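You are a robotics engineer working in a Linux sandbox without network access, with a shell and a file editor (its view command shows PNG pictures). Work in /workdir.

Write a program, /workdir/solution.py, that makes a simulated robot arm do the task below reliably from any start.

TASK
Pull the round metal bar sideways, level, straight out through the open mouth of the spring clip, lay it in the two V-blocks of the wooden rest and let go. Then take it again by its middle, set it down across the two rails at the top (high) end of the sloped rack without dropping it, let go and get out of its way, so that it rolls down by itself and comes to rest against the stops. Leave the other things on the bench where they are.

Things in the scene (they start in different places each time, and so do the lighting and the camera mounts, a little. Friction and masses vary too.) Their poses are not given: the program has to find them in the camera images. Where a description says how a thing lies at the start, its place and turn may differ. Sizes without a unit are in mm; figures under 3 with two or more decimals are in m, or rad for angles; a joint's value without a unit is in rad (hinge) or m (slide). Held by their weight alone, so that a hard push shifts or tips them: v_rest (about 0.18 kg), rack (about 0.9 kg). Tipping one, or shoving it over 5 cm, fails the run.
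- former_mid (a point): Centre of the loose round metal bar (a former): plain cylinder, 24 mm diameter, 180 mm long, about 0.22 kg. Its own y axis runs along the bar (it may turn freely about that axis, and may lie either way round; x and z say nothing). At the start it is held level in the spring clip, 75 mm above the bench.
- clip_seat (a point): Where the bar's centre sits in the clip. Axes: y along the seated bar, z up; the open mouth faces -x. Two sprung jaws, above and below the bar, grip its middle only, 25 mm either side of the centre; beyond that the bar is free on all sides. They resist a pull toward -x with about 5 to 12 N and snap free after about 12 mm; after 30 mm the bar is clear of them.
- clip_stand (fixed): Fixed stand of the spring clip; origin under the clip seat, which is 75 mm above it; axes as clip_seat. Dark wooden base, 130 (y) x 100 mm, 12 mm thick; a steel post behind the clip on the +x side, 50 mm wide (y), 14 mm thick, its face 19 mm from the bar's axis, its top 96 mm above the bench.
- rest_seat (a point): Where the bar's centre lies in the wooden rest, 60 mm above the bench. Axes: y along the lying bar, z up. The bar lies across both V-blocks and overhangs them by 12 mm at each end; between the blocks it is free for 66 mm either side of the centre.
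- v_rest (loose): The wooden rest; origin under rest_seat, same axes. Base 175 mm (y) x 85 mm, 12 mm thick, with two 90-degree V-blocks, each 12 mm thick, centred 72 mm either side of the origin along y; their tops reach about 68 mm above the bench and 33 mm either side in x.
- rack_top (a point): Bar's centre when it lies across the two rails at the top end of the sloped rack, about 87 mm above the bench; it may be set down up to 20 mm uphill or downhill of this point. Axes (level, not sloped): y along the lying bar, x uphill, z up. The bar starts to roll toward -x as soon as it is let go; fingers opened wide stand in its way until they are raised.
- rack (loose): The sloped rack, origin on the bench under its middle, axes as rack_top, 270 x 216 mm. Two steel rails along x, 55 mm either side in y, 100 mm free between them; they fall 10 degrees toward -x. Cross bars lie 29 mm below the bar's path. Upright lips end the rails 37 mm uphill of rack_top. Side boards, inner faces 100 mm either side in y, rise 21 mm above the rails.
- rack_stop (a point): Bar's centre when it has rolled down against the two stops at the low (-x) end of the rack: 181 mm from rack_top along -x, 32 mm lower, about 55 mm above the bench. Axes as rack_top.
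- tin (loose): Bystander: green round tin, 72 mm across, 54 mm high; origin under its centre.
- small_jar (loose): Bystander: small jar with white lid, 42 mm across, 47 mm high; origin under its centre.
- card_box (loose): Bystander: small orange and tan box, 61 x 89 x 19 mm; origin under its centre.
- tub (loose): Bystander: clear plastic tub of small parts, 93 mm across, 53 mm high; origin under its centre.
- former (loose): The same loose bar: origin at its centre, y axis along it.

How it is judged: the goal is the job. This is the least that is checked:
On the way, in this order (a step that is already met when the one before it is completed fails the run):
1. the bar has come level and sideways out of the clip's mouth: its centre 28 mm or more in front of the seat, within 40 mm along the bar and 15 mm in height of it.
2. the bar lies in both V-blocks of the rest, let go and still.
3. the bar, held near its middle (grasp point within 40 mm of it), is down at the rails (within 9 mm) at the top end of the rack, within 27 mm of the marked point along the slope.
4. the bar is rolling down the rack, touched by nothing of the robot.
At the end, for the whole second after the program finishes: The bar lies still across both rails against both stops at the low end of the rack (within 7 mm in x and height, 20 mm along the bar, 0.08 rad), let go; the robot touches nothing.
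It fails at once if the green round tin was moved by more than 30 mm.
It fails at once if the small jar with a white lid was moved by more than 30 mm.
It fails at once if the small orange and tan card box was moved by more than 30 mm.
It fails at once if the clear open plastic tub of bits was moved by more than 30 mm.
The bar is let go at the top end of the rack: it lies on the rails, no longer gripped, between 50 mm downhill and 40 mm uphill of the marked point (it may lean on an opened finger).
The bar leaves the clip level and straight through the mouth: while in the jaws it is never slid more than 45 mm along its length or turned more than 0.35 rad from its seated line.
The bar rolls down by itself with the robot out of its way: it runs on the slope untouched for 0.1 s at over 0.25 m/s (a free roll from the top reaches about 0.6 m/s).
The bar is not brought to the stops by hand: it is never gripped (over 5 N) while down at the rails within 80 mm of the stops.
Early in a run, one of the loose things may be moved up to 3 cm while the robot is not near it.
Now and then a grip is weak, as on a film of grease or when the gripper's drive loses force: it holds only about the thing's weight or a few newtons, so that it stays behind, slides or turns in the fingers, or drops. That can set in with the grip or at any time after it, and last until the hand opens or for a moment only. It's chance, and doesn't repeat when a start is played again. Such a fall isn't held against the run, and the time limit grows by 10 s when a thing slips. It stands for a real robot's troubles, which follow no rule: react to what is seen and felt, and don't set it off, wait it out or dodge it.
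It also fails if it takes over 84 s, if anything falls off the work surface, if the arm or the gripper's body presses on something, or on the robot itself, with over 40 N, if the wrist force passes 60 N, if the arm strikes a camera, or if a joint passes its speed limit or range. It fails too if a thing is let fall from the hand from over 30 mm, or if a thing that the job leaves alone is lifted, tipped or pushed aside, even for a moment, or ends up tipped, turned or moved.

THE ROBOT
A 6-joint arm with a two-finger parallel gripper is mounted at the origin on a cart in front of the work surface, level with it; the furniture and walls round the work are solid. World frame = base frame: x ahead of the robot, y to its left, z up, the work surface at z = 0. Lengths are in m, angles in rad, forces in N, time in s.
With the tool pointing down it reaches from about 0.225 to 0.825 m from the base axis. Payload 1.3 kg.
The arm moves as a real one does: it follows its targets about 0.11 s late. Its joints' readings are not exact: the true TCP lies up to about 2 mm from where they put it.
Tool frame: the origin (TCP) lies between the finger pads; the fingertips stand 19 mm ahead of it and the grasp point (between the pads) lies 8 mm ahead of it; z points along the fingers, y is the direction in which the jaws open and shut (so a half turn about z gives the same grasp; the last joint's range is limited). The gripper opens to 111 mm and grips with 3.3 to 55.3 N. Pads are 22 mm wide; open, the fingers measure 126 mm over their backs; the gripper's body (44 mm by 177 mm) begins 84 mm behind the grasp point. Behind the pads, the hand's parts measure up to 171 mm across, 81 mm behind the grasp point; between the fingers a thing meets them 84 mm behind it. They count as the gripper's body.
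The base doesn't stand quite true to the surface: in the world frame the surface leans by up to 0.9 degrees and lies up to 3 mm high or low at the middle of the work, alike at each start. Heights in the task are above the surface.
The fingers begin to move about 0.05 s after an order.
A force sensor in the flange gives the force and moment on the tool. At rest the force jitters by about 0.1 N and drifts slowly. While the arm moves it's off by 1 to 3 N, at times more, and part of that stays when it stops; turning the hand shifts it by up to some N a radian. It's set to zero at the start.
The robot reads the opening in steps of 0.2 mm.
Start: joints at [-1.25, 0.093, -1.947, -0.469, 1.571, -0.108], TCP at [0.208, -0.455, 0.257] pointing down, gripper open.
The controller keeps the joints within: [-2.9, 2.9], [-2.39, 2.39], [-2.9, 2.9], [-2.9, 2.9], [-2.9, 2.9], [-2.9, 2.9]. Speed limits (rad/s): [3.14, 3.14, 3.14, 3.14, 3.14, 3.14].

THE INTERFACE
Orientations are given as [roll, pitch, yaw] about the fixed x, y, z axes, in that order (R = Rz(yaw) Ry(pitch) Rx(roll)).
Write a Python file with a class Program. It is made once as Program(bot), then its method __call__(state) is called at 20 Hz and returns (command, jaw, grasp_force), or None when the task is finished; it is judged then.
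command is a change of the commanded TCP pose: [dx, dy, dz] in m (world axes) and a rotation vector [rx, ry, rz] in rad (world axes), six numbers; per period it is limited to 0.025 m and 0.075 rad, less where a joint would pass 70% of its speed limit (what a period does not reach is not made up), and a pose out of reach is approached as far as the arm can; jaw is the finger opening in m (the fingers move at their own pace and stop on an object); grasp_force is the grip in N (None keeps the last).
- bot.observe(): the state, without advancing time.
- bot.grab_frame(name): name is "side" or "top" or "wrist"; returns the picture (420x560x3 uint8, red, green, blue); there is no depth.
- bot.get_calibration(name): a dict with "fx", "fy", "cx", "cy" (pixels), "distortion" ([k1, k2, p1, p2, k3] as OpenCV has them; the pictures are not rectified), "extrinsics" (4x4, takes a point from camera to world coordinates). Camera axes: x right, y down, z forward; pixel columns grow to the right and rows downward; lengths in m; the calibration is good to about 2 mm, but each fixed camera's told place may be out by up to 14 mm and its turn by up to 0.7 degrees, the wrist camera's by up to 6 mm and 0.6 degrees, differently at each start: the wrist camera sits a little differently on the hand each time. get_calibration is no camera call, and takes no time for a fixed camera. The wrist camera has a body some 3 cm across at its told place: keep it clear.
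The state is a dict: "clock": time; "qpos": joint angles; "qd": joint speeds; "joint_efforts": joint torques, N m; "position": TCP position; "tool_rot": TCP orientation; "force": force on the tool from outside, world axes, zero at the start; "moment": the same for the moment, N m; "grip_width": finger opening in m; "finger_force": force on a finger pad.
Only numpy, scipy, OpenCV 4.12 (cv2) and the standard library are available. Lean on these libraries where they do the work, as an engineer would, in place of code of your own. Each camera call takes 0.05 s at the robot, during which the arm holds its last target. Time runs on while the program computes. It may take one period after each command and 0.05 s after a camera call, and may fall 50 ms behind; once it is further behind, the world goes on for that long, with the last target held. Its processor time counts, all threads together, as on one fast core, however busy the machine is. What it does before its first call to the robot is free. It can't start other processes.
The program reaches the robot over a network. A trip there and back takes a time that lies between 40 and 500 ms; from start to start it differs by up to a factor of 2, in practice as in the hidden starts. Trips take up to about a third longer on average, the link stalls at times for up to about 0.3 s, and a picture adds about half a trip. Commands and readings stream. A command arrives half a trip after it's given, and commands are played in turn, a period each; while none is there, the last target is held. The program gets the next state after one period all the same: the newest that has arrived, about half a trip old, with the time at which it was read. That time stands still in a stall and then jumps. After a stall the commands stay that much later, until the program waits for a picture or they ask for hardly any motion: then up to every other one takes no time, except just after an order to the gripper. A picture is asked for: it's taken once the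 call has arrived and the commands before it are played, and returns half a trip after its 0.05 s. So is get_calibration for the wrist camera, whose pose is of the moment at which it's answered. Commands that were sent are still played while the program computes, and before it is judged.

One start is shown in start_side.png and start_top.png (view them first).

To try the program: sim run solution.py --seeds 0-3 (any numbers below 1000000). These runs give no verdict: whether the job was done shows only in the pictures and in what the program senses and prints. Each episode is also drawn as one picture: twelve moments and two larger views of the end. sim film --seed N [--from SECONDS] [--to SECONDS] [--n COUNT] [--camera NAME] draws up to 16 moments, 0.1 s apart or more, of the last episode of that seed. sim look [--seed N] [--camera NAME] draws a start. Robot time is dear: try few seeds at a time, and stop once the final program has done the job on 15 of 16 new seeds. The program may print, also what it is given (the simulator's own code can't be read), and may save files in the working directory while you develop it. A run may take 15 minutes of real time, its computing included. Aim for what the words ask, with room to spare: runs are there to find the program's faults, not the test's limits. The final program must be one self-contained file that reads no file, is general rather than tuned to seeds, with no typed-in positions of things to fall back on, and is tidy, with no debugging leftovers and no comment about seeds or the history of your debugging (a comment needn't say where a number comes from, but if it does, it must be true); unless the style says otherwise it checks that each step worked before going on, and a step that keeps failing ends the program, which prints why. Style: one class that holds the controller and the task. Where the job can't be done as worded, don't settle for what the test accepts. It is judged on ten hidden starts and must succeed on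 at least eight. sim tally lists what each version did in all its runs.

View /workdir/start_side.png

View /workdir/start_top.png

```bash
cd /workdir; ls -la; sim --help; nproc; python3 -V
```

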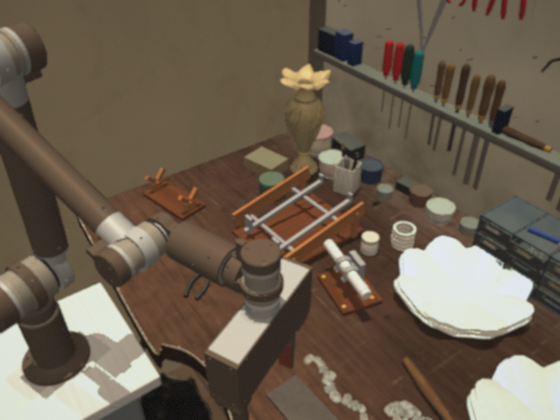

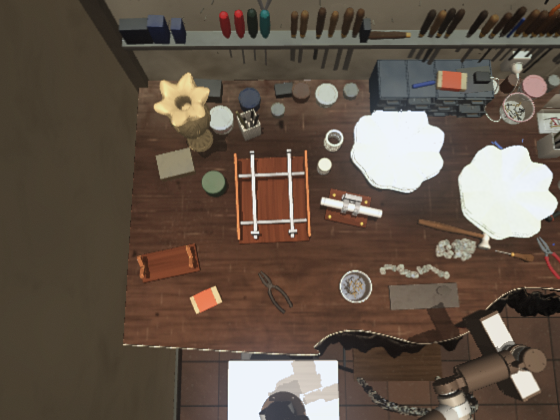

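```text
total 616
drwxr-xr-x  3 agent agent   4096 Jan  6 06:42 .
drwxr-xr-x 23 root  root    4096 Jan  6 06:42 ..
drwxr-xr-x  2 agent agent   4096 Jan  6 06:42 pics
-rw-r--r--  1 agent agent 318994 Jan  1  1970 start_side.png
-rw-r--r--  1 agent agent 298439 Jan  1  1970 start_top.png
usage: sim [-h] {run,look,film,tally} ...

positional arguments:
  {run,look,film,tally}

options:
  -h, --help            show this help message and exit
4
Python 3.13.15
```

```bash
cd /workdir; for c in run look film tally; do sim $c --help; done; for s in 1 2 3 4 5 6; do sim look --seed $s --camera top; done; sim look --seed 1 --camera wrist; ls pics; python3 -c "import matplotlib" 
```

```text
usage: sim run [-h] [--seeds SEEDS] [--film] program

positional arguments:
  program

options:
  -h, --help     show this help message and exit
  --seeds SEEDS
  --film
usage: sim look [-h] [--seed SEED] [--camera CAMERA]

options:
  -h, --help       show this help message and exit
  --seed SEED
  --camera CAMERA
usage: sim film [-h] [--seed SEED] [--from START] [--to STOP] [--n N]
                [--camera CAMERA]

options:
  -h, --help       show this help message and exit
  --seed SEED
  --from START
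  --to STOP
  --n N
  --camera CAMERA
usage: sim tally [-h] [program]

positional arguments:
  program

options:
  -h, --help  show this help message and exit
picture: /workdir/pics/look_1.png
picture: /workdir/pics/look_2.png
picture: /workdir/pics/look_3.png
picture: /workdir/pics/look_4.png
picture: /workdir/pics/look_5.png
picture: /workdir/pics/look_6.png
picture: /workdir/pics/look_7.png
look_1.png
look_2.png
look_3.png
look_4.png
look_5.png
look_6.png
look_7.png
Traceback (most recent call last):
  File "<string>", line 1, in <module>
    import matplotlib
ModuleNotFoundError: No module named 'matplotlib'
```

```bash
cd /workdir; python3 -c "
import cv2,numpy as np
I=[cv2.imread(f'pics/look_{i}.png') for i in range(1,8)]
print([i.shape for i in I])
cv2.imwrite('m.png',np.vstack([np.hstack(I[0:3]),np.hstack(I[3:6])]))"
```

View /workdir/m.png

View /workdir/pics/look_7.png

```text
[(420, 560, 3), (420, 560, 3), (420, 560, 3), (420, 560, 3), (420, 560, 3), (420, 560, 3), (420, 560, 3)]
```

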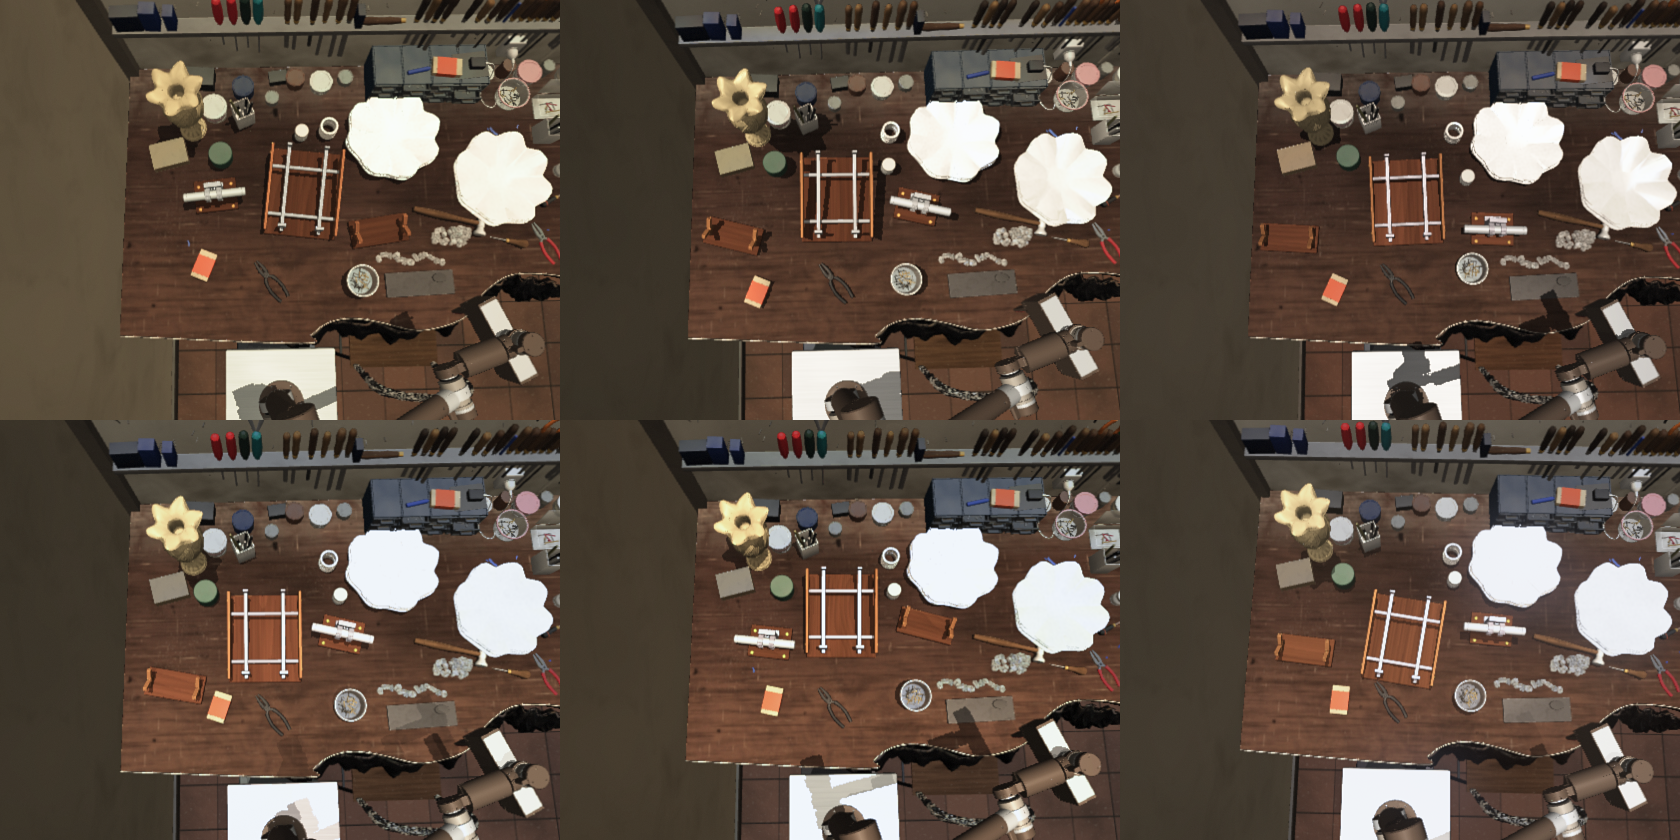

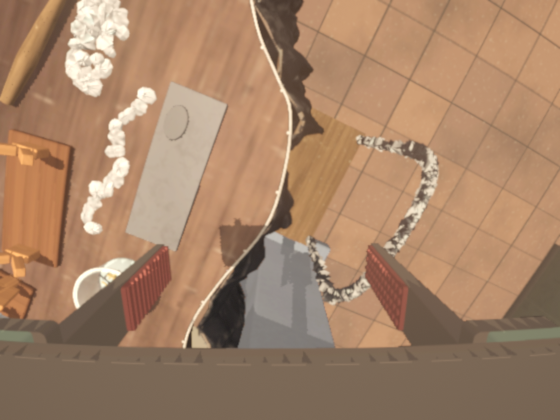

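```bash
cd /workdir; mkdir -p d; cat > probe.py <<'E'
import numpy as np, cv2, pickle, time
np.set_printoptions(precision=4,suppress=True,linewidth=150)
class Program:
    def __init__(s,bot):
        s.bot=bot; s.g=s.run()
    def __call__(s,st):
        s.st=st
        return next(s.g,None)
    def run(s):
        b=s.bot
        print(s.st)
        D={}
        for n in ['top','side','wrist']:
            c=b.get_calibration(n); print(n,c,b.observe()['clock'])
            D[n]=(b.grab_frame(n),c); print(b.observe()['clock'])
        D['st']=s.st
        pickle.dump(D,open('d/p0.pkl','wb'))
        for i in range(5):
            yield np.zeros(6),0.11,None
            print(s.st['clock'])
E
sim run probe.py --seeds 1
```

```text
seed 1: ran (2.07 s)
  peaks (forces smoothed over 0.04 s; joint_speed as a share of its limit): {'wrist_N': 0.57, 'joint_speed': 0.01}
  printed:
    {'clock': 0.0, 'qpos': array([-1.2484,  0.1044, -1.9483, -0.4588,  1.5761, -0.1076]), 'qd': array([ 0.001 , -0.0131,  0.0253, -0.0342,  0.0098,  0.0008]), 'joint_efforts': array([ -0.0319, -10.8006,  11.4451,  -1.8619,   0.0062,   0.0071]), 'position': array([ 0.2089, -0.4522,  0.2496]), 'tool_rot': array([-3.1339,  0.0224, -1.1407]), 'force': array([0., 0., 0.]), 'moment': array([0.0124, 0.0083, 0.0047]), 'finger_force': 0.0, 'grip_width': 0.1111}
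    top {'fx': 452.28438617267466, 'fy': 452.28438617267466, 'cx': 271.4267237570461, 'cy': 211.99887637030872, 'distortion': array([-0.0115,  0.    ,  0.    ,  0.    ,  0.    ]), 'extrinsics': array([[-0.0188, -0.9852,  0.1704,  0.3101],
           [-0.9998,  0.0179, -0.0067,  0.0439],
           [ 0.0035, -0.1705, -0.9854,  1.3609],
           [ 0.    ,  0.    ,  0.    ,  1.    ]])} 0.0
    0.1167
    side {'fx': 540.3072041164073, 'fy': 540.3072041164073, 'cx': 271.71153693114917, 'cy': 215.40466737242127, 'distortion': array([0.0513, 0.    , 0.    , 0.    , 0.    ]), 'extrinsics': array([[ 0.8118, -0.3829,  0.4408, -0.0264],
           [-0.5839, -0.5318,  0.6134, -0.8084],
           [-0.0005, -0.7553, -0.6553,  0.9225],
           [ 0.    ,  0.    ,  0.    ,  1.    ]])} 0.1167
    0.2583
    wrist {'fx': 310.26462511929645, 'fy': 310.26462511929645, 'cx': 275.9621034153162, 'cy': 210.80070334973405, 'distortion': array([-0.0698,  0.    ,  0.    ,  0.    ,  0.    ]), 'extrinsics': array([[-0.9092, -0.4039, -0.101 ,  0.2363],
           [-0.4163,  0.8772,  0.2394, -0.5182],
           [-0.0081,  0.2597, -0.9657,  0.3956],
           [ 0.    ,  0.    ,  0.    ,  1.    ]])} 0.3167
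    0.4667
    0.5167
    0.5583
    0.6167
    0.6667
    0.7167
seed 1 drawn, picture: /workdir/pics/film_1_1.png
1 run
```

```bash
cd /workdir; cat > probe.py <<'E'
import numpy as np, cv2, pickle, time
from scipy.spatial.transform import Rotation as Rot
np.set_printoptions(precision=4,suppress=True,linewidth=150)
def down(yaw): return Rot.from_euler('xyz',[np.pi,0,yaw])
class Program:
    def __init__(s,bot):
        s.bot=bot; s.g=s.run(); s.jaw=0.111; s.D=[]
    def __call__(s,st):
        s.st=st
        return next(s.g,None)
    def move(s,p,R,v=0.35,w=1.0):
        p=np.array(p,float); d=p-s.p; r=(R*s.R.inv()).as_rotvec()
        n=int(max(np.linalg.norm(d)/v*1.57,np.linalg.norm(r)/w*1.57,0.3)*20)+1
        u=np.diff(0.5-0.5*np.cos(np.linspace(0,np.pi,n+1)))
        for k in u: yield np.r_[d*k,r*k],s.jaw,None
        s.p,s.R=p,R
        for i in range(9):
            yield np.zeros(6),s.jaw,None
        print(s.st['clock'],'err',s.st['position']-p,(Rot.from_euler('xyz',s.st['tool_rot'])*R.inv()).as_rotvec(),s.st['qpos'],s.st['force'])
    def snap(s,n):
        im=s.bot.grab_frame(n); c=s.bot.get_calibration(n)
        s.D.append((n,im,c,s.bot.observe()))
    def run(s):
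        for i in range(6):
            yield np.zeros(6),s.jaw,None
            print(s.st['position'],s.st['tool_rot'])
        s.p=s.st['position'].copy(); s.R=Rot.from_euler('xyz',s.st['tool_rot'])
        s.snap('top'); s.snap('side')
        for p in [(0.42,-0.22,0.24),(0.40,-0.25,0.17),(0.52,0.0,0.24),(0.58,-0.02,0.17),(0.52,0.27,0.24),(0.5,0.25,0.17)]:
            yield from s.move(p,down(-np.pi/2))
            s.snap('wrist')
        s.jaw=0.03
        yield from s.move((0.5,0.1,0.24),down(-np.pi/2)); s.snap('wrist')
        s.snap('top'); s.snap('side')
        pickle.dump(s.D,open('d/p1.pkl','wb'))
E
sim run probe.py --seeds 1; python3 -c "
import cv2,numpy as np,pickle
D=pickle.load(open('d/p1.pkl','rb'))
I=[d[1][...,::-1] for d in D[2:]]
cv2.imwrite('m.png',np.vstack([np.hstack(I[0:3]),np.hstack(I[3:6]),np.hstack(I[6:9])]))"
```

View /workdir/m.png

```text
seed 1: ran (12.88 s)
  peaks (forces smoothed over 0.04 s; joint_speed as a share of its limit): {'wrist_N': 2.88, 'joint_speed': 0.39}
  printed:
    [ 0.209  -0.4525  0.2501] [-3.1337  0.0209 -1.1407]
    [ 0.2089 -0.4524  0.2499] [-3.1338  0.0217 -1.1407]
    [ 0.2088 -0.4521  0.2494] [-3.1336  0.0231 -1.1408]
    [ 0.209  -0.4525  0.25  ] [-3.1337  0.0212 -1.1407]
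    [ 0.2089 -0.4523  0.2497] [-3.1337  0.0221 -1.1407]
    [ 0.2088 -0.4522  0.2495] [-3.1336  0.0228 -1.1408]
    2.4667 err [-0.0008 -0.0015  0.0079] [-0.0217  0.0084 -0.0018] [-0.5898  0.0433 -2.0365 -0.5142  1.5481  0.9827] [-1.898  -0.4657  0.0922]
    3.525 err [-0.0001 -0.0033  0.0093] [-0.0285  0.0083  0.0007] [-0.6663  0.1545 -2.1642 -0.759   1.5432  0.9037] [-1.9962 -0.3453  0.1442]
    5.4833 err [-0.0013 -0.0023  0.0076] [-0.0223  0.0087 -0.0008] [-0.099   0.151  -1.9092 -0.483   1.5478  1.4727] [-1.8894 -0.3332  0.2692]
    6.5833 err [-0.0007 -0.0009  0.0083] [-0.0214  0.0076  0.0008] [-0.121   0.378  -1.8414 -0.6437  1.5486  1.4491] [-1.8089 -0.5692  0.4992]
    8.6417 err [-0.0005 -0.0039  0.008 ] [-0.0224  0.0082 -0.0038] [ 0.3874  0.2996 -1.7091 -0.4219  1.5532  1.9621] [-2.088  -0.4389  0.4104]
    9.65 err [-0.0006 -0.0004  0.0093] [-0.0185  0.0067  0.0004] [ 0.3725  0.3343 -1.8999 -0.6504  1.556   1.943 ] [-1.4163 -0.6697  0.5882]
    11.0583 err [-0.0017 -0.0027  0.0063] [-0.02    0.0114 -0.0025] [ 0.0945  0.1292 -1.9359 -0.4811  1.552   1.6678] [-1.826  -0.377   0.2343]
seed 1 drawn, picture: /workdir/pics/film_2_1.png
1 run
```

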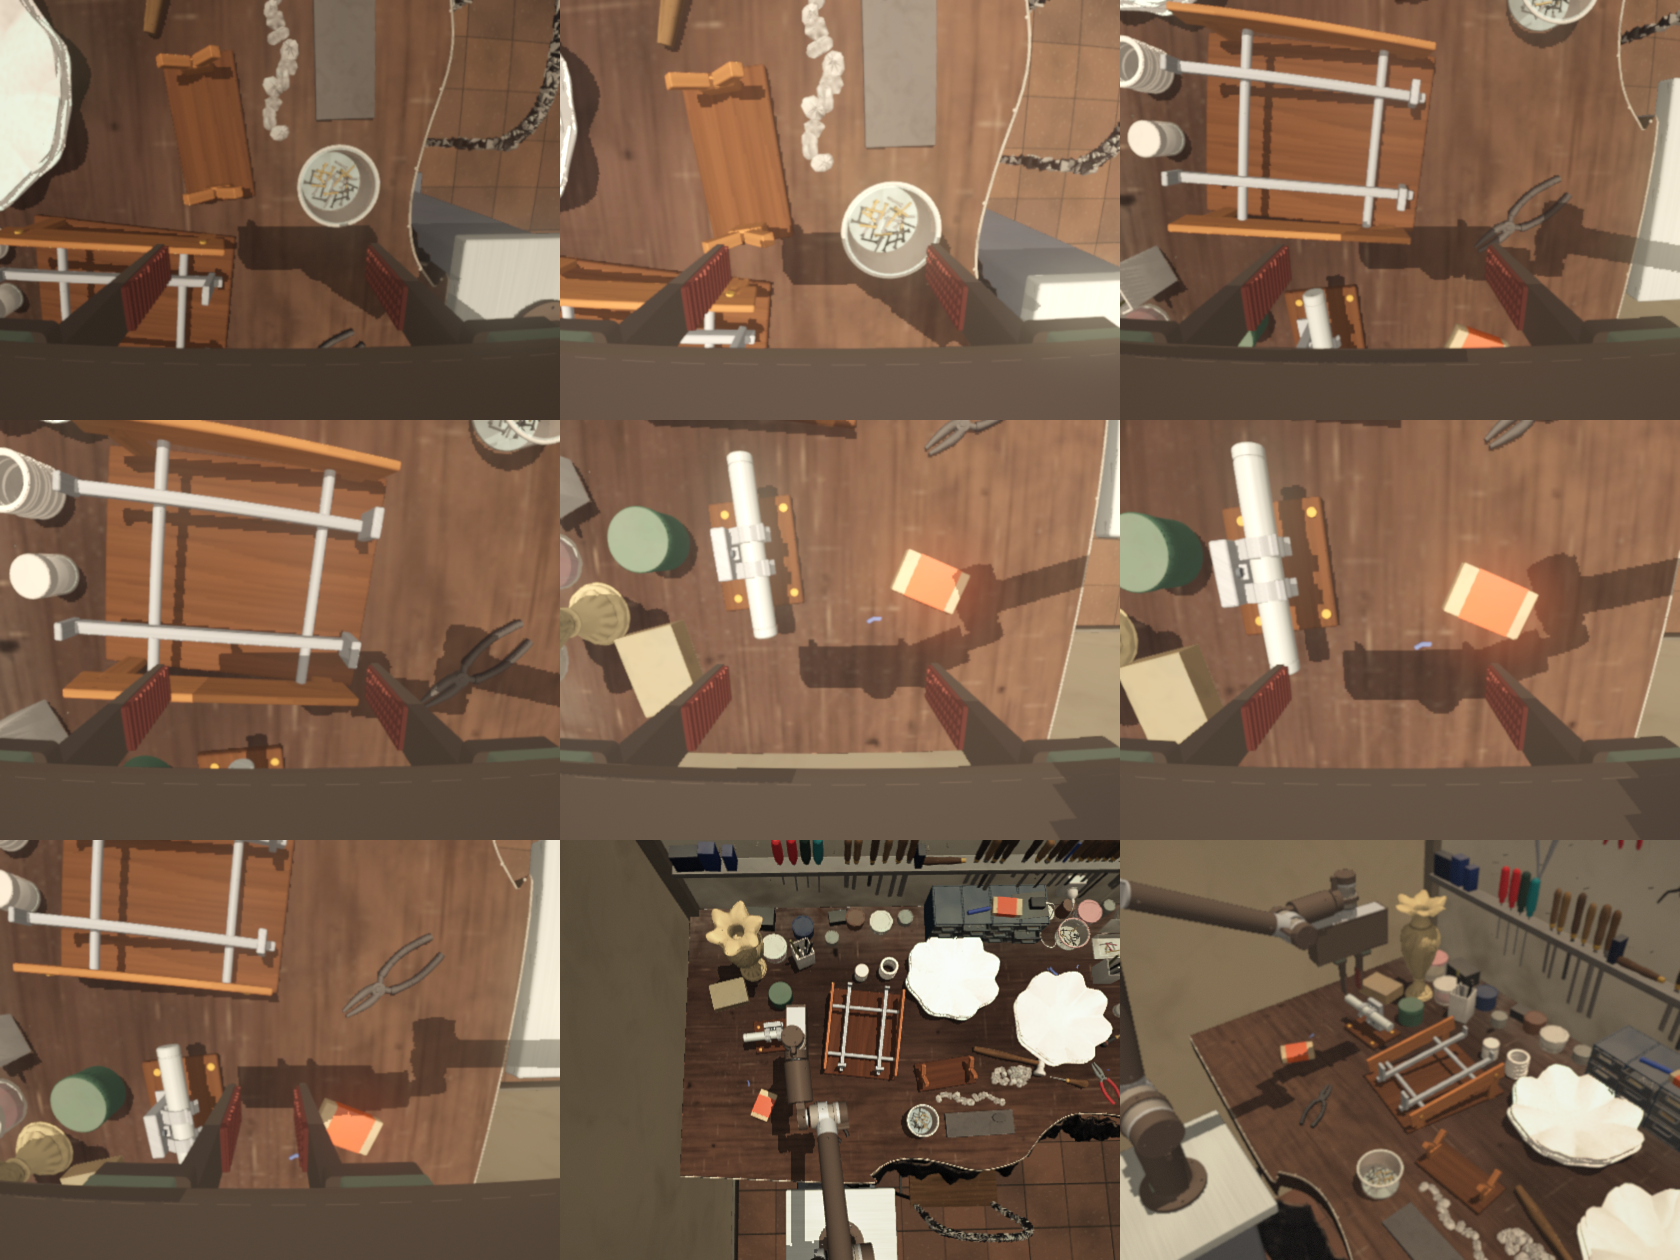

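```bash
cd /workdir; python3 -c "
import cv2,numpy as np,pickle
from scipy.spatial.transform import Rotation as Rot
np.set_printoptions(precision=4,suppress=True,linewidth=150)
D=pickle.load(open('d/p1.pkl','rb'))
for n,im,c,st in D:
  if n=='wrist':
    T=np.eye(4);T[:3,:3]=Rot.from_euler('xyz',st['tool_rot']).as_matrix();T[:3,3]=st['position']
    X=np.linalg.inv(T)@c['extrinsics'];print(X[:3,3],Rot.from_matrix(X[:3,:3]).as_euler('xyz'))
f=lambda i,x,y,w,h,s:cv2.resize(D[i][1][y:y+h,x:x+w,::-1],None,fx=s,fy=s,interpolation=cv2.INTER_CUBIC)
cv2.imwrite('m.png',np.hstack([f(3,80,40,180,240,4),f(7,70,15,180,240,4)]))
cv2.imwrite('m2.png',f(5,0,0,460,320,3))
"
```

View /workdir/m.png

View /workdir/m2.png

```text
[ 0.068   0.0014 -0.147 ] [-0.2415 -0.0002  1.5714]
[ 0.068   0.0014 -0.147 ] [-0.2415 -0.0002  1.5713]
[ 0.068   0.0014 -0.147 ] [-0.2415 -0.0002  1.5713]
[ 0.068   0.0014 -0.147 ] [-0.2416 -0.0002  1.5714]
[ 0.068   0.0014 -0.147 ] [-0.2415 -0.0002  1.5713]
[ 0.0679  0.0014 -0.147 ] [-0.2417 -0.0002  1.5713]
[ 0.0679  0.0014 -0.147 ] [-0.2416 -0.0002  1.5713]
```

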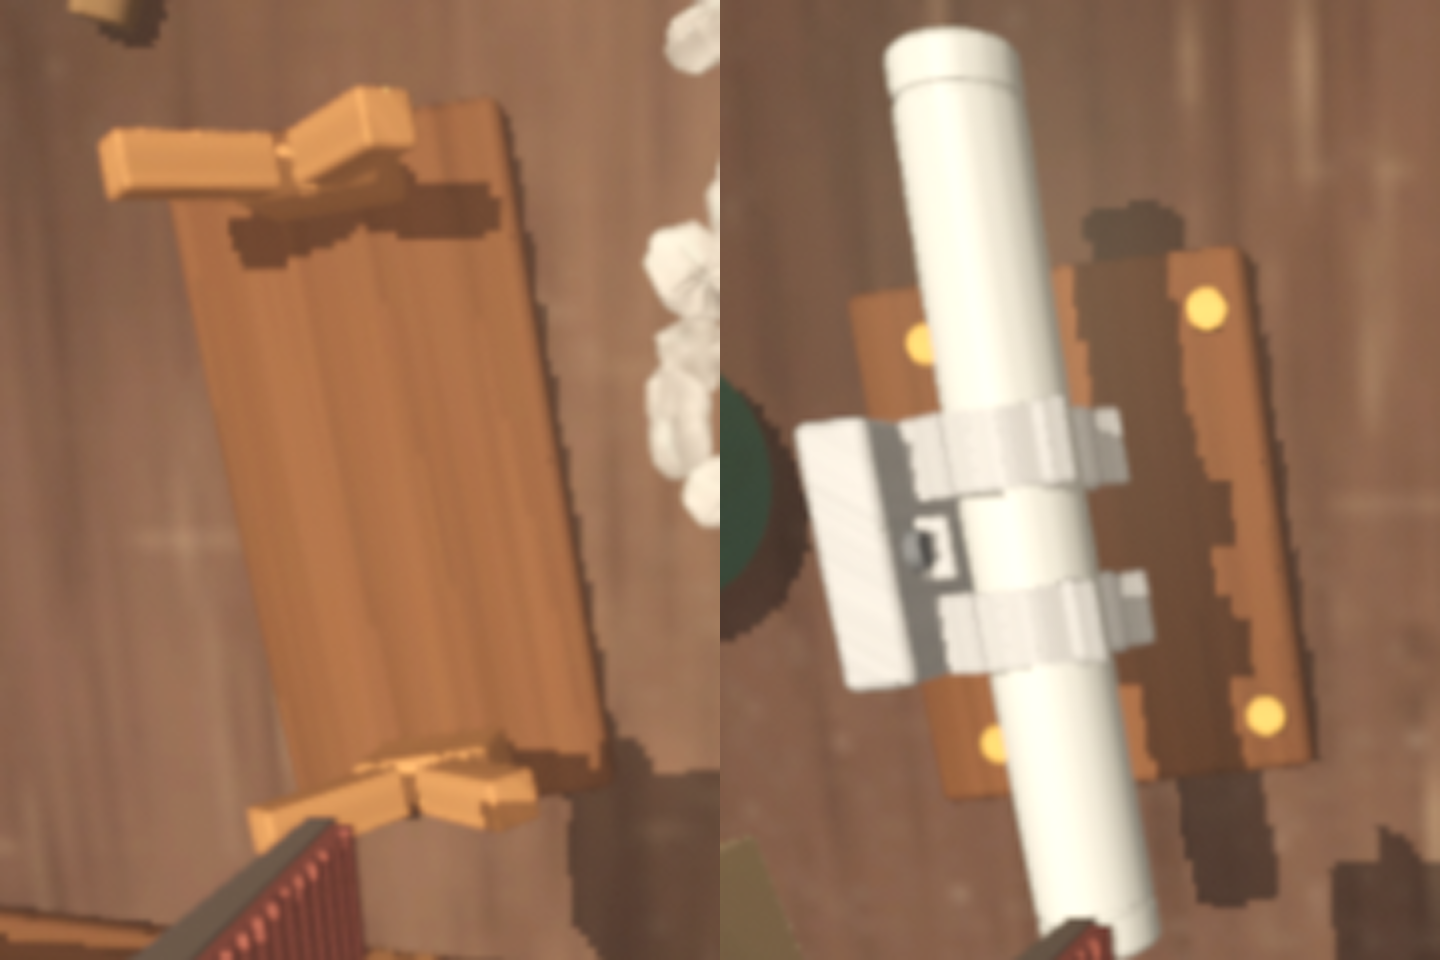

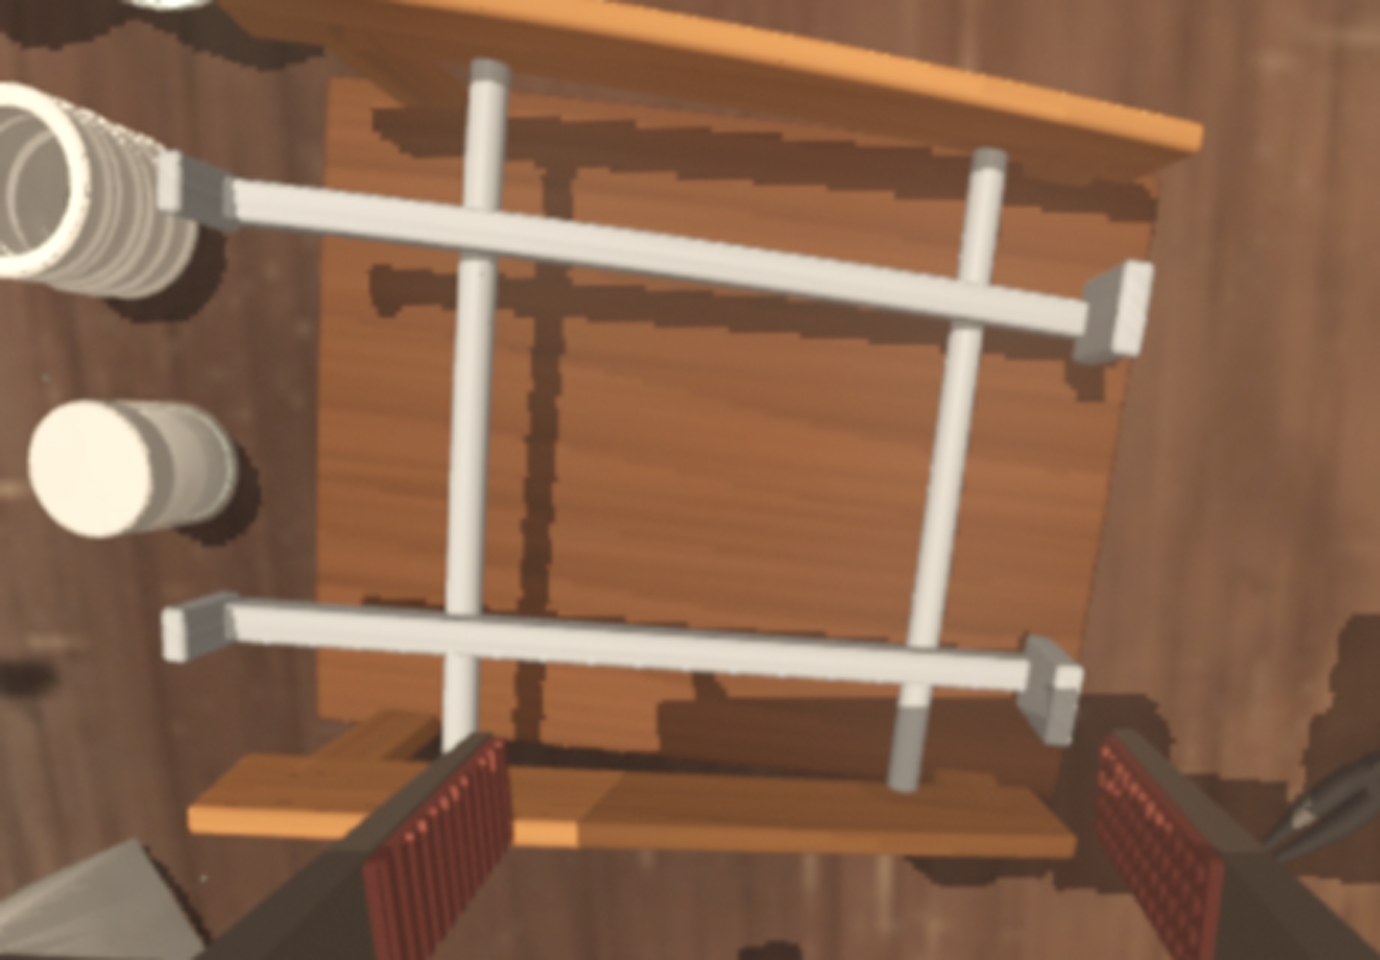

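```bash
cd /workdir; cat > v.py <<'E'
import cv2,numpy as np,pickle
D=pickle.load(open('d/p1.pkl','rb'))
def ch(im):
    f=im.astype(np.float32)+4
    return np.clip(np.log(f[...,0]/f[...,2])*180,0,255).astype(np.uint8)
T=[cv2.imread(f'pics/look_{i}.png')[...,::-1] for i in (1,2,3,4,5,6)]
cv2.imwrite('m.png',np.vstack([np.hstack([ch(t) for t in T[:3]]),np.hstack([ch(t) for t in T[3:]]),np.hstack([ch(D[i][1]) for i in (3,5,7)])]))
E
python3 v.py
```

View /workdir/m.png

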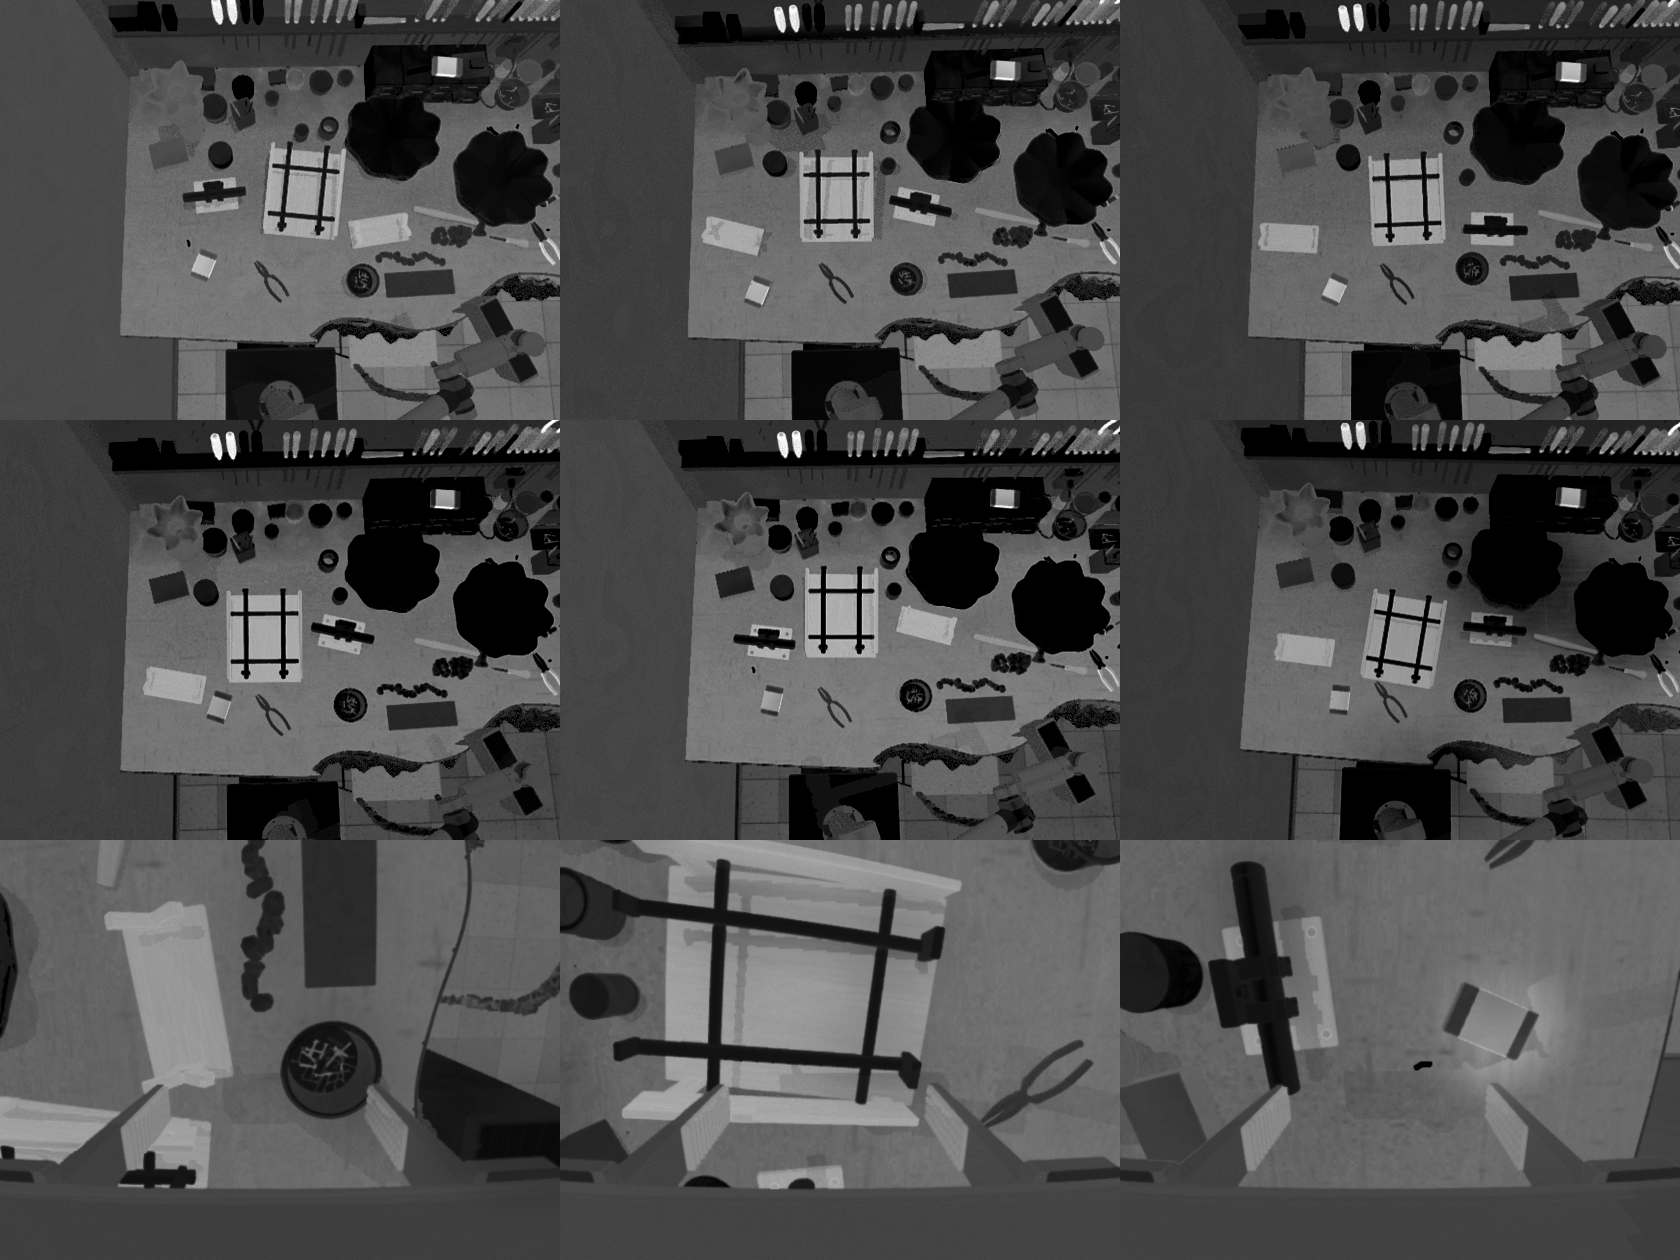

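```bash
cd /workdir; cat > vis.py <<'E'
import cv2, numpy as np
from itertools import product
from scipy.optimize import least_squares
from scipy.spatial.transform import Rotation
METAL, BENCH, WOOD, HIDDEN = 0, 1, 2, 3
SLOPE=np.radians(10)
def frame(p=(0,0,0), rpy=(0,0,0)):
    T=np.eye(4); T[:3,:3]=Rotation.from_euler('xyz',rpy).as_matrix(); T[:3,3]=p; return T
def apply(T,P): return P@T[:3,:3].T+T[:3,3]
def box(x,y,z): return np.array(list(product(x,y,z)))/1000
def rod(r,y,x=0,z=0):
    a=np.linspace(0,2*np.pi,32,endpoint=False)
    return np.array([(x+r*np.cos(t),e,z+r*np.sin(t)) for e in y for t in a])/1000
def rest_model(L=36,t=10):
    parts=[(WOOD,box((-42.5,42.5),(-87.5,87.5),(-60,-48)))]
    for y in (-72,72):
        parts.append((WOOD,box((-20,20),(y-6,y+6),(-48,-24))))
        arm=apply(frame((0,0,-0.017),(0,-np.pi/4,0)),box((0,L),(y-6,y+6),(-t,0)))
        parts+=[(WOOD,arm),(WOOD,arm*(-1,1,1))]
    return parts
def clip_model():
    return [(WOOD,box((-50,50),(-65,65),(-75,-63))),(METAL,box((19,33),(-25,25),(-63,21))),
      (METAL,box((-22,19),(-25,-8),(-14,14))),(METAL,box((-22,19),(8,25),(-14,14))),(METAL,rod(12,(-90,90)))]
def rack_model(c1=-30,c2=-172,cz=-33,b0=-220,b1=25,s0=-212,s1=45):
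    S=frame(rpy=(0,-SLOPE,0))
    parts=[(WOOD,box((b0,b1),(-100,100),(-87,-79)))]
    parts+=[(WOOD,apply(S,box((s0,s1),(y*100,y*108),(-40,9)))) for y in (-1,1)]
    parts+=[(METAL,apply(S,rod(4,(-100,100),x,cz))) for x in (c1,c2)]
    for y in (-55,55):
        parts+=[(METAL,apply(S,box((-210,37),(y-5,y+5),(-22,-12)))),(METAL,apply(S,box((37,43),(y-5,y+5),(-22,10)))),(METAL,apply(S,box((-202,-196),(y-11,y+11),(-22,8))))]
    return parts
def mkview(im,c):
    K=np.array([[c['fx'],0,c['cx']],[0,c['fy'],c['cy']],[0,0,1]])
    f=cv2.undistort(im,K,np.asarray(c['distortion'])).astype(np.float32)+4
    return dict(K=K,T=np.array(c['extrinsics']),w=np.log(f[...,0]/f[...,2]),im=(f-4).astype(np.uint8))
def project(K,P):
    return P[:,:2]/np.maximum(P[:,2:],0.01)*(K[0,0],K[1,1])+K[:2,2]
CELL=0.003; X0,Y0,NX,NY=0.08,-0.66,270,440
def plan(v,z):
    G=np.array([[0,CELL,X0],[CELL,0,Y0],[0,0,z],[0,0,1]])
    H=v['K']@(np.linalg.inv(v['T'])@G)[:3]
    return cv2.warpPerspective(v['w'],H,(NY,NX),flags=cv2.INTER_LINEAR|cv2.WARP_INVERSE_MAP,borderMode=cv2.BORDER_REPLICATE)
def search(v,parts,z,yaws):
    m=plan(v,z); best=(-1,)
    for yaw in yaws:
        polys=[apply(frame(rpy=(0,0,yaw)),P)[:,1::-1]/CELL for _,P in parts]
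        lo=np.floor(np.vstack(polys).min(0))-5; hi=np.ceil(np.vstack(polys).max(0))+5
        t=np.zeros((hi-lo+1).astype(int)[::-1],np.float32)
        for (k,_),q in zip(parts,polys):
            cv2.fillConvexPoly(t,cv2.convexHull(((q-lo)*16).astype(np.int32)),(-1.5,0,1)[k],shift=4)
        s=cv2.matchTemplate(m,cv2.GaussianBlur(t,(0,0),1),cv2.TM_CCOEFF_NORMED)
        y=Y0+(np.arange(s.shape[1])-lo[0])*CELL; x=X0+(np.arange(s.shape[0])-lo[1])[:,None]*CELL
        s[(np.hypot(x,y)>0.82)|(x<0.22)]=-1
        i,j=np.unravel_index(s.argmax(),s.shape)
        if s[i,j]>best[0]: best=(s[i,j],np.array([x[i,0],y[j],z,0,0,yaw]))
    return best
def draw(v,parts,T,im,s=1,col=(0,255,0)):
    for k,P in parts:
        q=project(v['K'],apply(np.linalg.inv(v['T'])@T,P))
        cv2.polylines(im,[cv2.convexHull((((q+.5)*s-.5)*16).astype(np.int32))],True,col,1,cv2.LINE_AA,4)
E
cat > v.py <<'E'
from vis import *
import pickle,time
np.set_printoptions(precision=3,suppress=True,linewidth=150)
D=pickle.load(open('d/p1.pkl','rb'))
for f in [f'pics/look_{i}.png' for i in range(1,7)]+['start_top.png']:
    v=mkview(cv2.imread(f)[...,::-1].copy(),D[0][2]); t=time.time()
    print([search(v,m,z,np.arange(-np.pi,np.pi,.08)) for m,z in ((rest_model(),.02),(clip_model(),.06),(rack_model(),.05))],time.time()-t)
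# vase top from two fixed views
def ray(c,u):
    d=c['extrinsics'][:3,:3]@[(u[0]-c['cx'])/c['fx'],(u[1]-c['cy'])/c['fy'],1];return c['extrinsics'][:3,3],d/np.linalg.norm(d)
def tri(a,b):
    A=0;B=0
    for o,d in (a,b): M=np.eye(3)-np.outer(d,d);A=A+M;B=B+M@o
    return np.linalg.solve(A,B)
print(tri(ray(D[0][2],(175,88)),ray(D[1][2],(301,62))))
E
python3 v.py
```

```text
[(np.float32(0.92843974), array([ 0.482, -0.288,  0.02 ,  0.   ,  0.   , -3.062])), (np.float32(0.9155231), array([0.593, 0.204, 0.06 , 0.   , 0.   , 0.058])), (np.float32(0.8520322), array([ 0.689, -0.069,  0.05 ,  0.   ,  0.   , -0.102]))] 0.5420050621032715
[(np.float32(0.9396003), array([ 0.476,  0.333,  0.02 ,  0.   ,  0.   , -0.262])), (np.float32(0.88737446), array([ 0.551, -0.222,  0.06 ,  0.   ,  0.   , -0.262])), (np.float32(0.91794086), array([ 0.674,  0.018,  0.05 ,  0.   ,  0.   , -0.022]))] 0.6231203079223633
[(np.float32(0.9442986), array([ 0.47 ,  0.342,  0.02 ,  0.   ,  0.   , -0.102])), (np.float32(0.8859555), array([ 0.482, -0.261,  0.06 ,  0.   ,  0.   , -0.022])), (np.float32(0.86948645), array([ 0.665, -0.006,  0.05 ,  0.   ,  0.   ,  0.058]))] 0.8076000213623047
[(np.float32(0.95915496), array([ 0.389,  0.324,  0.02 ,  0.   ,  0.   , -0.182])), (np.float32(0.90024626), array([ 0.53 , -0.174,  0.06 ,  0.   ,  0.   , -0.262])), (np.float32(0.9257262), array([ 0.617,  0.054,  0.05 ,  0.   ,  0.   , -0.022]))] 0.6830337047576904
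[(np.float32(0.75536084), array([ 0.557, -0.252,  0.02 ,  0.   ,  0.   ,  2.938])), (np.float32(0.87944096), array([ 0.512,  0.225,  0.06 ,  0.   ,  0.   , -0.102])), (np.float32(0.9224147), array([ 0.686,  0.003,  0.05 ,  0.   ,  0.   , -0.022]))] 0.5296053886413574
[(np.float32(0.9535958), array([0.494, 0.297, 0.02 , 0.   , 0.   , 3.018])), (np.float32(0.7732794), array([ 0.542, -0.264,  0.06 ,  0.   ,  0.   , -0.102])), (np.float32(0.9139007), array([ 0.608, -0.015,  0.05 ,  0.   ,  0.   , -0.182]))] 0.5294649600982666
[(np.float32(0.95542985), array([0.395, 0.342, 0.02 , 0.   , 0.   , 0.218])), (np.float32(0.76829135), array([ 0.545, -0.195,  0.06 ,  0.   ,  0.   , -0.262])), (np.float32(0.8679264), array([0.674, 0.039, 0.05 , 0.   , 0.   , 0.058]))] 0.527350664138794
[0.836 0.273 0.272]
```

```bash
cd /workdir; (cat vis.py; cat <<'E'
import pickle,time
Rot=Rotation
np.set_printoptions(precision=4,suppress=True,linewidth=170)
def down(yaw): return Rot.from_euler('xyz',[np.pi,0,yaw])
class Program:
    def __init__(s,bot):
        s.bot=bot; s.g=s.run(); s.jaw=0.111; s.D=[]
    def __call__(s,st):
        s.st=st
        return next(s.g,None)
    def move(s,p,yaw,v=0.4,w=1.4):
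        s.p=s.st['position'].copy(); R0=Rot.from_euler('xyz',s.st['tool_rot'])
        y0=s.st['tool_rot'][2]
        tilt=(down(y0)*R0.inv()).as_rotvec()
        p=np.array(p,float); d=p-s.p; r=np.array([0,0,yaw-y0])
        n=int(max(np.linalg.norm(d)/v*1.57,np.linalg.norm(r)/w*1.57,0.3)*20)+1
        u=np.diff(0.5-0.5*np.cos(np.linspace(0,np.pi,n+1)))
        yield np.r_[0,0,0,tilt],s.jaw,None
        for k in u: yield np.r_[d*k,r*k],s.jaw,None
        L=[]
        for i in range(12):
            yield np.zeros(6),s.jaw,None
            L.append(np.abs(s.st['qd']).max())
        print(s.st['clock'],'err',s.st['position']-p,(Rot.from_euler('xyz',s.st['tool_rot'])*down(yaw).inv()).as_rotvec(),s.st['qpos'],s.st['force'],s.st['moment'],np.round(L,3))
    def snap(s,n):
        im=s.bot.grab_frame(n); c=s.bot.get_calibration(n)
        s.D.append((n,im,c,s.bot.observe()))
    def run(s):
        s.snap('top')
        v=mkview(*s.D[0][1:3])
        P=[search(v,m,z,np.arange(-np.pi,np.pi,.08))[1] for m,z in ((clip_model(),.06),(rack_model(),.05),(rest_model(),.02))]
        print(P)
        yield np.zeros(6),s.jaw,None
        sg=-1
        for p,dx,h in zip(P,(0,-.07,0),(.17,.21,.16)):
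            yaw=(p[5]+np.pi/2)%np.pi-np.pi/2
            for k in (0,1):
                if k: sg=-sg
                a=yaw+sg*np.pi/2
                yield from s.move((p[0]+dx-0.04*np.cos(a),p[1]-0.04*np.sin(a),h),a)
                s.snap('wrist')
        pickle.dump((P,s.D),open('d/q%d.pkl'%(abs(P[0][0]*1e3)),'wb'))
E
) > probe.py; sim run probe.py --seeds 2-3; ls d
```

```text
seed 2: ran (22.69 s, 0.76 s of it while the program computed)
  peaks (forces smoothed over 0.04 s; joint_speed as a share of its limit): {'wrist_N': 2.35, 'joint_speed': 0.47}
  printed:
    [array([ 0.578 , -0.234 ,  0.06  ,  0.    ,  0.    , -0.2616]), array([ 0.707 ,  0.015 ,  0.05  ,  0.    ,  0.    , -0.0216]), array([ 0.512 ,  0.342 ,  0.02  ,  0.    ,  0.    , -0.2616])]
    3.4333 err [-0.0009 -0.0013  0.0076] [-0.0185  0.0132 -0.0013] [-0.4025  0.4598 -1.7123 -0.5964  1.5486  1.4312] [-0.6131 -0.9285  0.2185] [ 0.0443 -0.0131  0.0145] [0.224 0.148 0.076 0.041 0.026 0.015 0.008 0.007 0.005 0.005 0.009 0.012]
    7.8917 err [-0.0004 -0.0012 -0.0001] [0.0005 0.0001 0.0013] [-0.5352  0.4899 -1.6918 -0.6105  1.5712 -1.8457] [-2.3734  2.1264 -0.2404] [ 0.0081 -0.018   0.0227] [0.134 0.078 0.023 0.01  0.009 0.006 0.005 0.005 0.011 0.012 0.005 0.004]
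    9.85 err [ 0.     -0.002   0.0001] [ 0.0002 -0.0005 -0.005 ] [-0.1269  0.4524 -1.6141 -0.4961  1.5711 -1.6711] [-2.5966  2.1569  0.1257] [-0.0062 -0.0225  0.0217] [0.244 0.172 0.077 0.048 0.025 0.019 0.019 0.019 0.015 0.015 0.013 0.014]
    14.3083 err [0.0002 0.0022 0.    ] [ 0.     -0.0004  0.0024] [ 0.0055  0.4609 -1.6007 -0.4912  1.5708  1.5955] [ 0.0695 -0.8904 -0.1576] [ 0.0241 -0.0012  0.0097] [0.135 0.083 0.034 0.006 0.003 0.005 0.002 0.002 0.022 0.007 0.007 0.006]
    16.625 err [ 0.0019 -0.0033 -0.0001] [-0.0052 -0.0027 -0.0025] [ 0.5425  0.5365 -1.6476 -0.6129  1.565   2.3775] [-1.1331 -0.4858 -0.2083] [ 0.0199  0.0063 -0.0007] [0.266 0.156 0.079 0.056 0.045 0.029 0.032 0.033 0.038 0.037 0.224 0.164]
    21.075 err [-0.0018  0.0034  0.    ] [-0.005  -0.0028  0.0065] [ 0.4608  0.419  -1.8479 -0.6964  1.565  -0.855 ] [-1.9085  2.698   0.0008] [-0.0084 -0.0189  0.0279] [0.319 0.201 0.137 0.086 0.044 0.028 0.022 0.018 0.014 0.033 0.019 0.007]
seed 3: ran (22.61 s, 0.53 s of it while the program computed)
  peaks (forces smoothed over 0.04 s; joint_speed as a share of its limit): {'wrist_N': 1.88, 'joint_speed': 0.47}
  printed:
    [array([ 0.503 , -0.282 ,  0.06  ,  0.    ,  0.    , -0.0216]), array([ 0.689 , -0.018 ,  0.05  ,  0.    ,  0.    ,  0.0584]), array([ 0.488 ,  0.339 ,  0.02  ,  0.    ,  0.    , -0.1016])]
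    2.8667 err [-0.0008 -0.0011  0.0075] [-0.0208  0.0086 -0.0009] [-0.5383  0.3357 -1.9145 -0.6827  1.5485  1.055 ] [ 0.3694 -0.7164 -0.3324] [0.0189 0.0036 0.0044] [0.332 0.181 0.099 0.039 0.027 0.016 0.01  0.007 0.007 0.006 0.029 0.009]
    7.3167 err [-0.0006 -0.0017  0.0001] [ 0.0008 -0.      0.0006] [-0.6635  0.4237 -1.8016 -0.654   1.5715 -2.2133] [-2.5565 -1.5256 -0.4151] [-0.0079  0.0379  0.025 ] [0.138 0.088 0.035 0.007 0.004 0.006 0.005 0.039 0.005 0.012 0.011 0.009]
    9.55 err [ 0.0003  0.0012 -0.    ] [0.0002 0.0003 0.    ] [-0.1771  0.4259 -1.6563 -0.5111  1.5709 -1.8063] [-2.5254 -1.7958 -0.0429] [-0.0095  0.0316  0.0227] [0.229 0.15  0.069 0.032 0.016 0.01  0.007 0.007 0.004 0.007 0.01  0.008]
    14.05 err [ 0.0001 -0.0007  0.0001] [-0.0002  0.0002 -0.0023] [-0.0526  0.4106 -1.6801 -0.5197  1.5705  1.4621] [ 0.1665 -0.5584 -0.1575] [ 0.0105 -0.0221  0.0067] [0.139 0.088 0.041 0.04  0.028 0.023 0.019 0.014 0.01  0.013 0.009 0.007]
    16.4917 err [ 0.0022 -0.0031  0.0002] [-0.0035 -0.0039 -0.0029] [ 0.5651  0.4858 -1.7357 -0.6521  1.5657  2.2404] [ 0.1523 -0.8136 -0.5526] [ 0.014  -0.0173  0.0026] [0.243 0.162 0.088 0.048 0.037 0.025 0.029 0.03  0.033 0.034 0.035 0.237]
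    20.975 err [-0.0021  0.0031 -0.0002] [-0.0044 -0.0037  0.0061] [ 0.4678  0.3847 -1.9051 -0.7203  1.5652 -1.0075] [-2.0952 -1.3015 -0.3937] [-0.0055  0.04    0.0201] [0.139 0.087 0.037 0.028 0.025 0.017 0.013 0.027 0.012 0.007 0.01  0.008]
seed 2 drawn, picture: /workdir/pics/film_4_2.png
seed 3 drawn, picture: /workdir/pics/film_4_3.png
2 run
p0.pkl
p1.pkl
q503.pkl
q578.pkl
```

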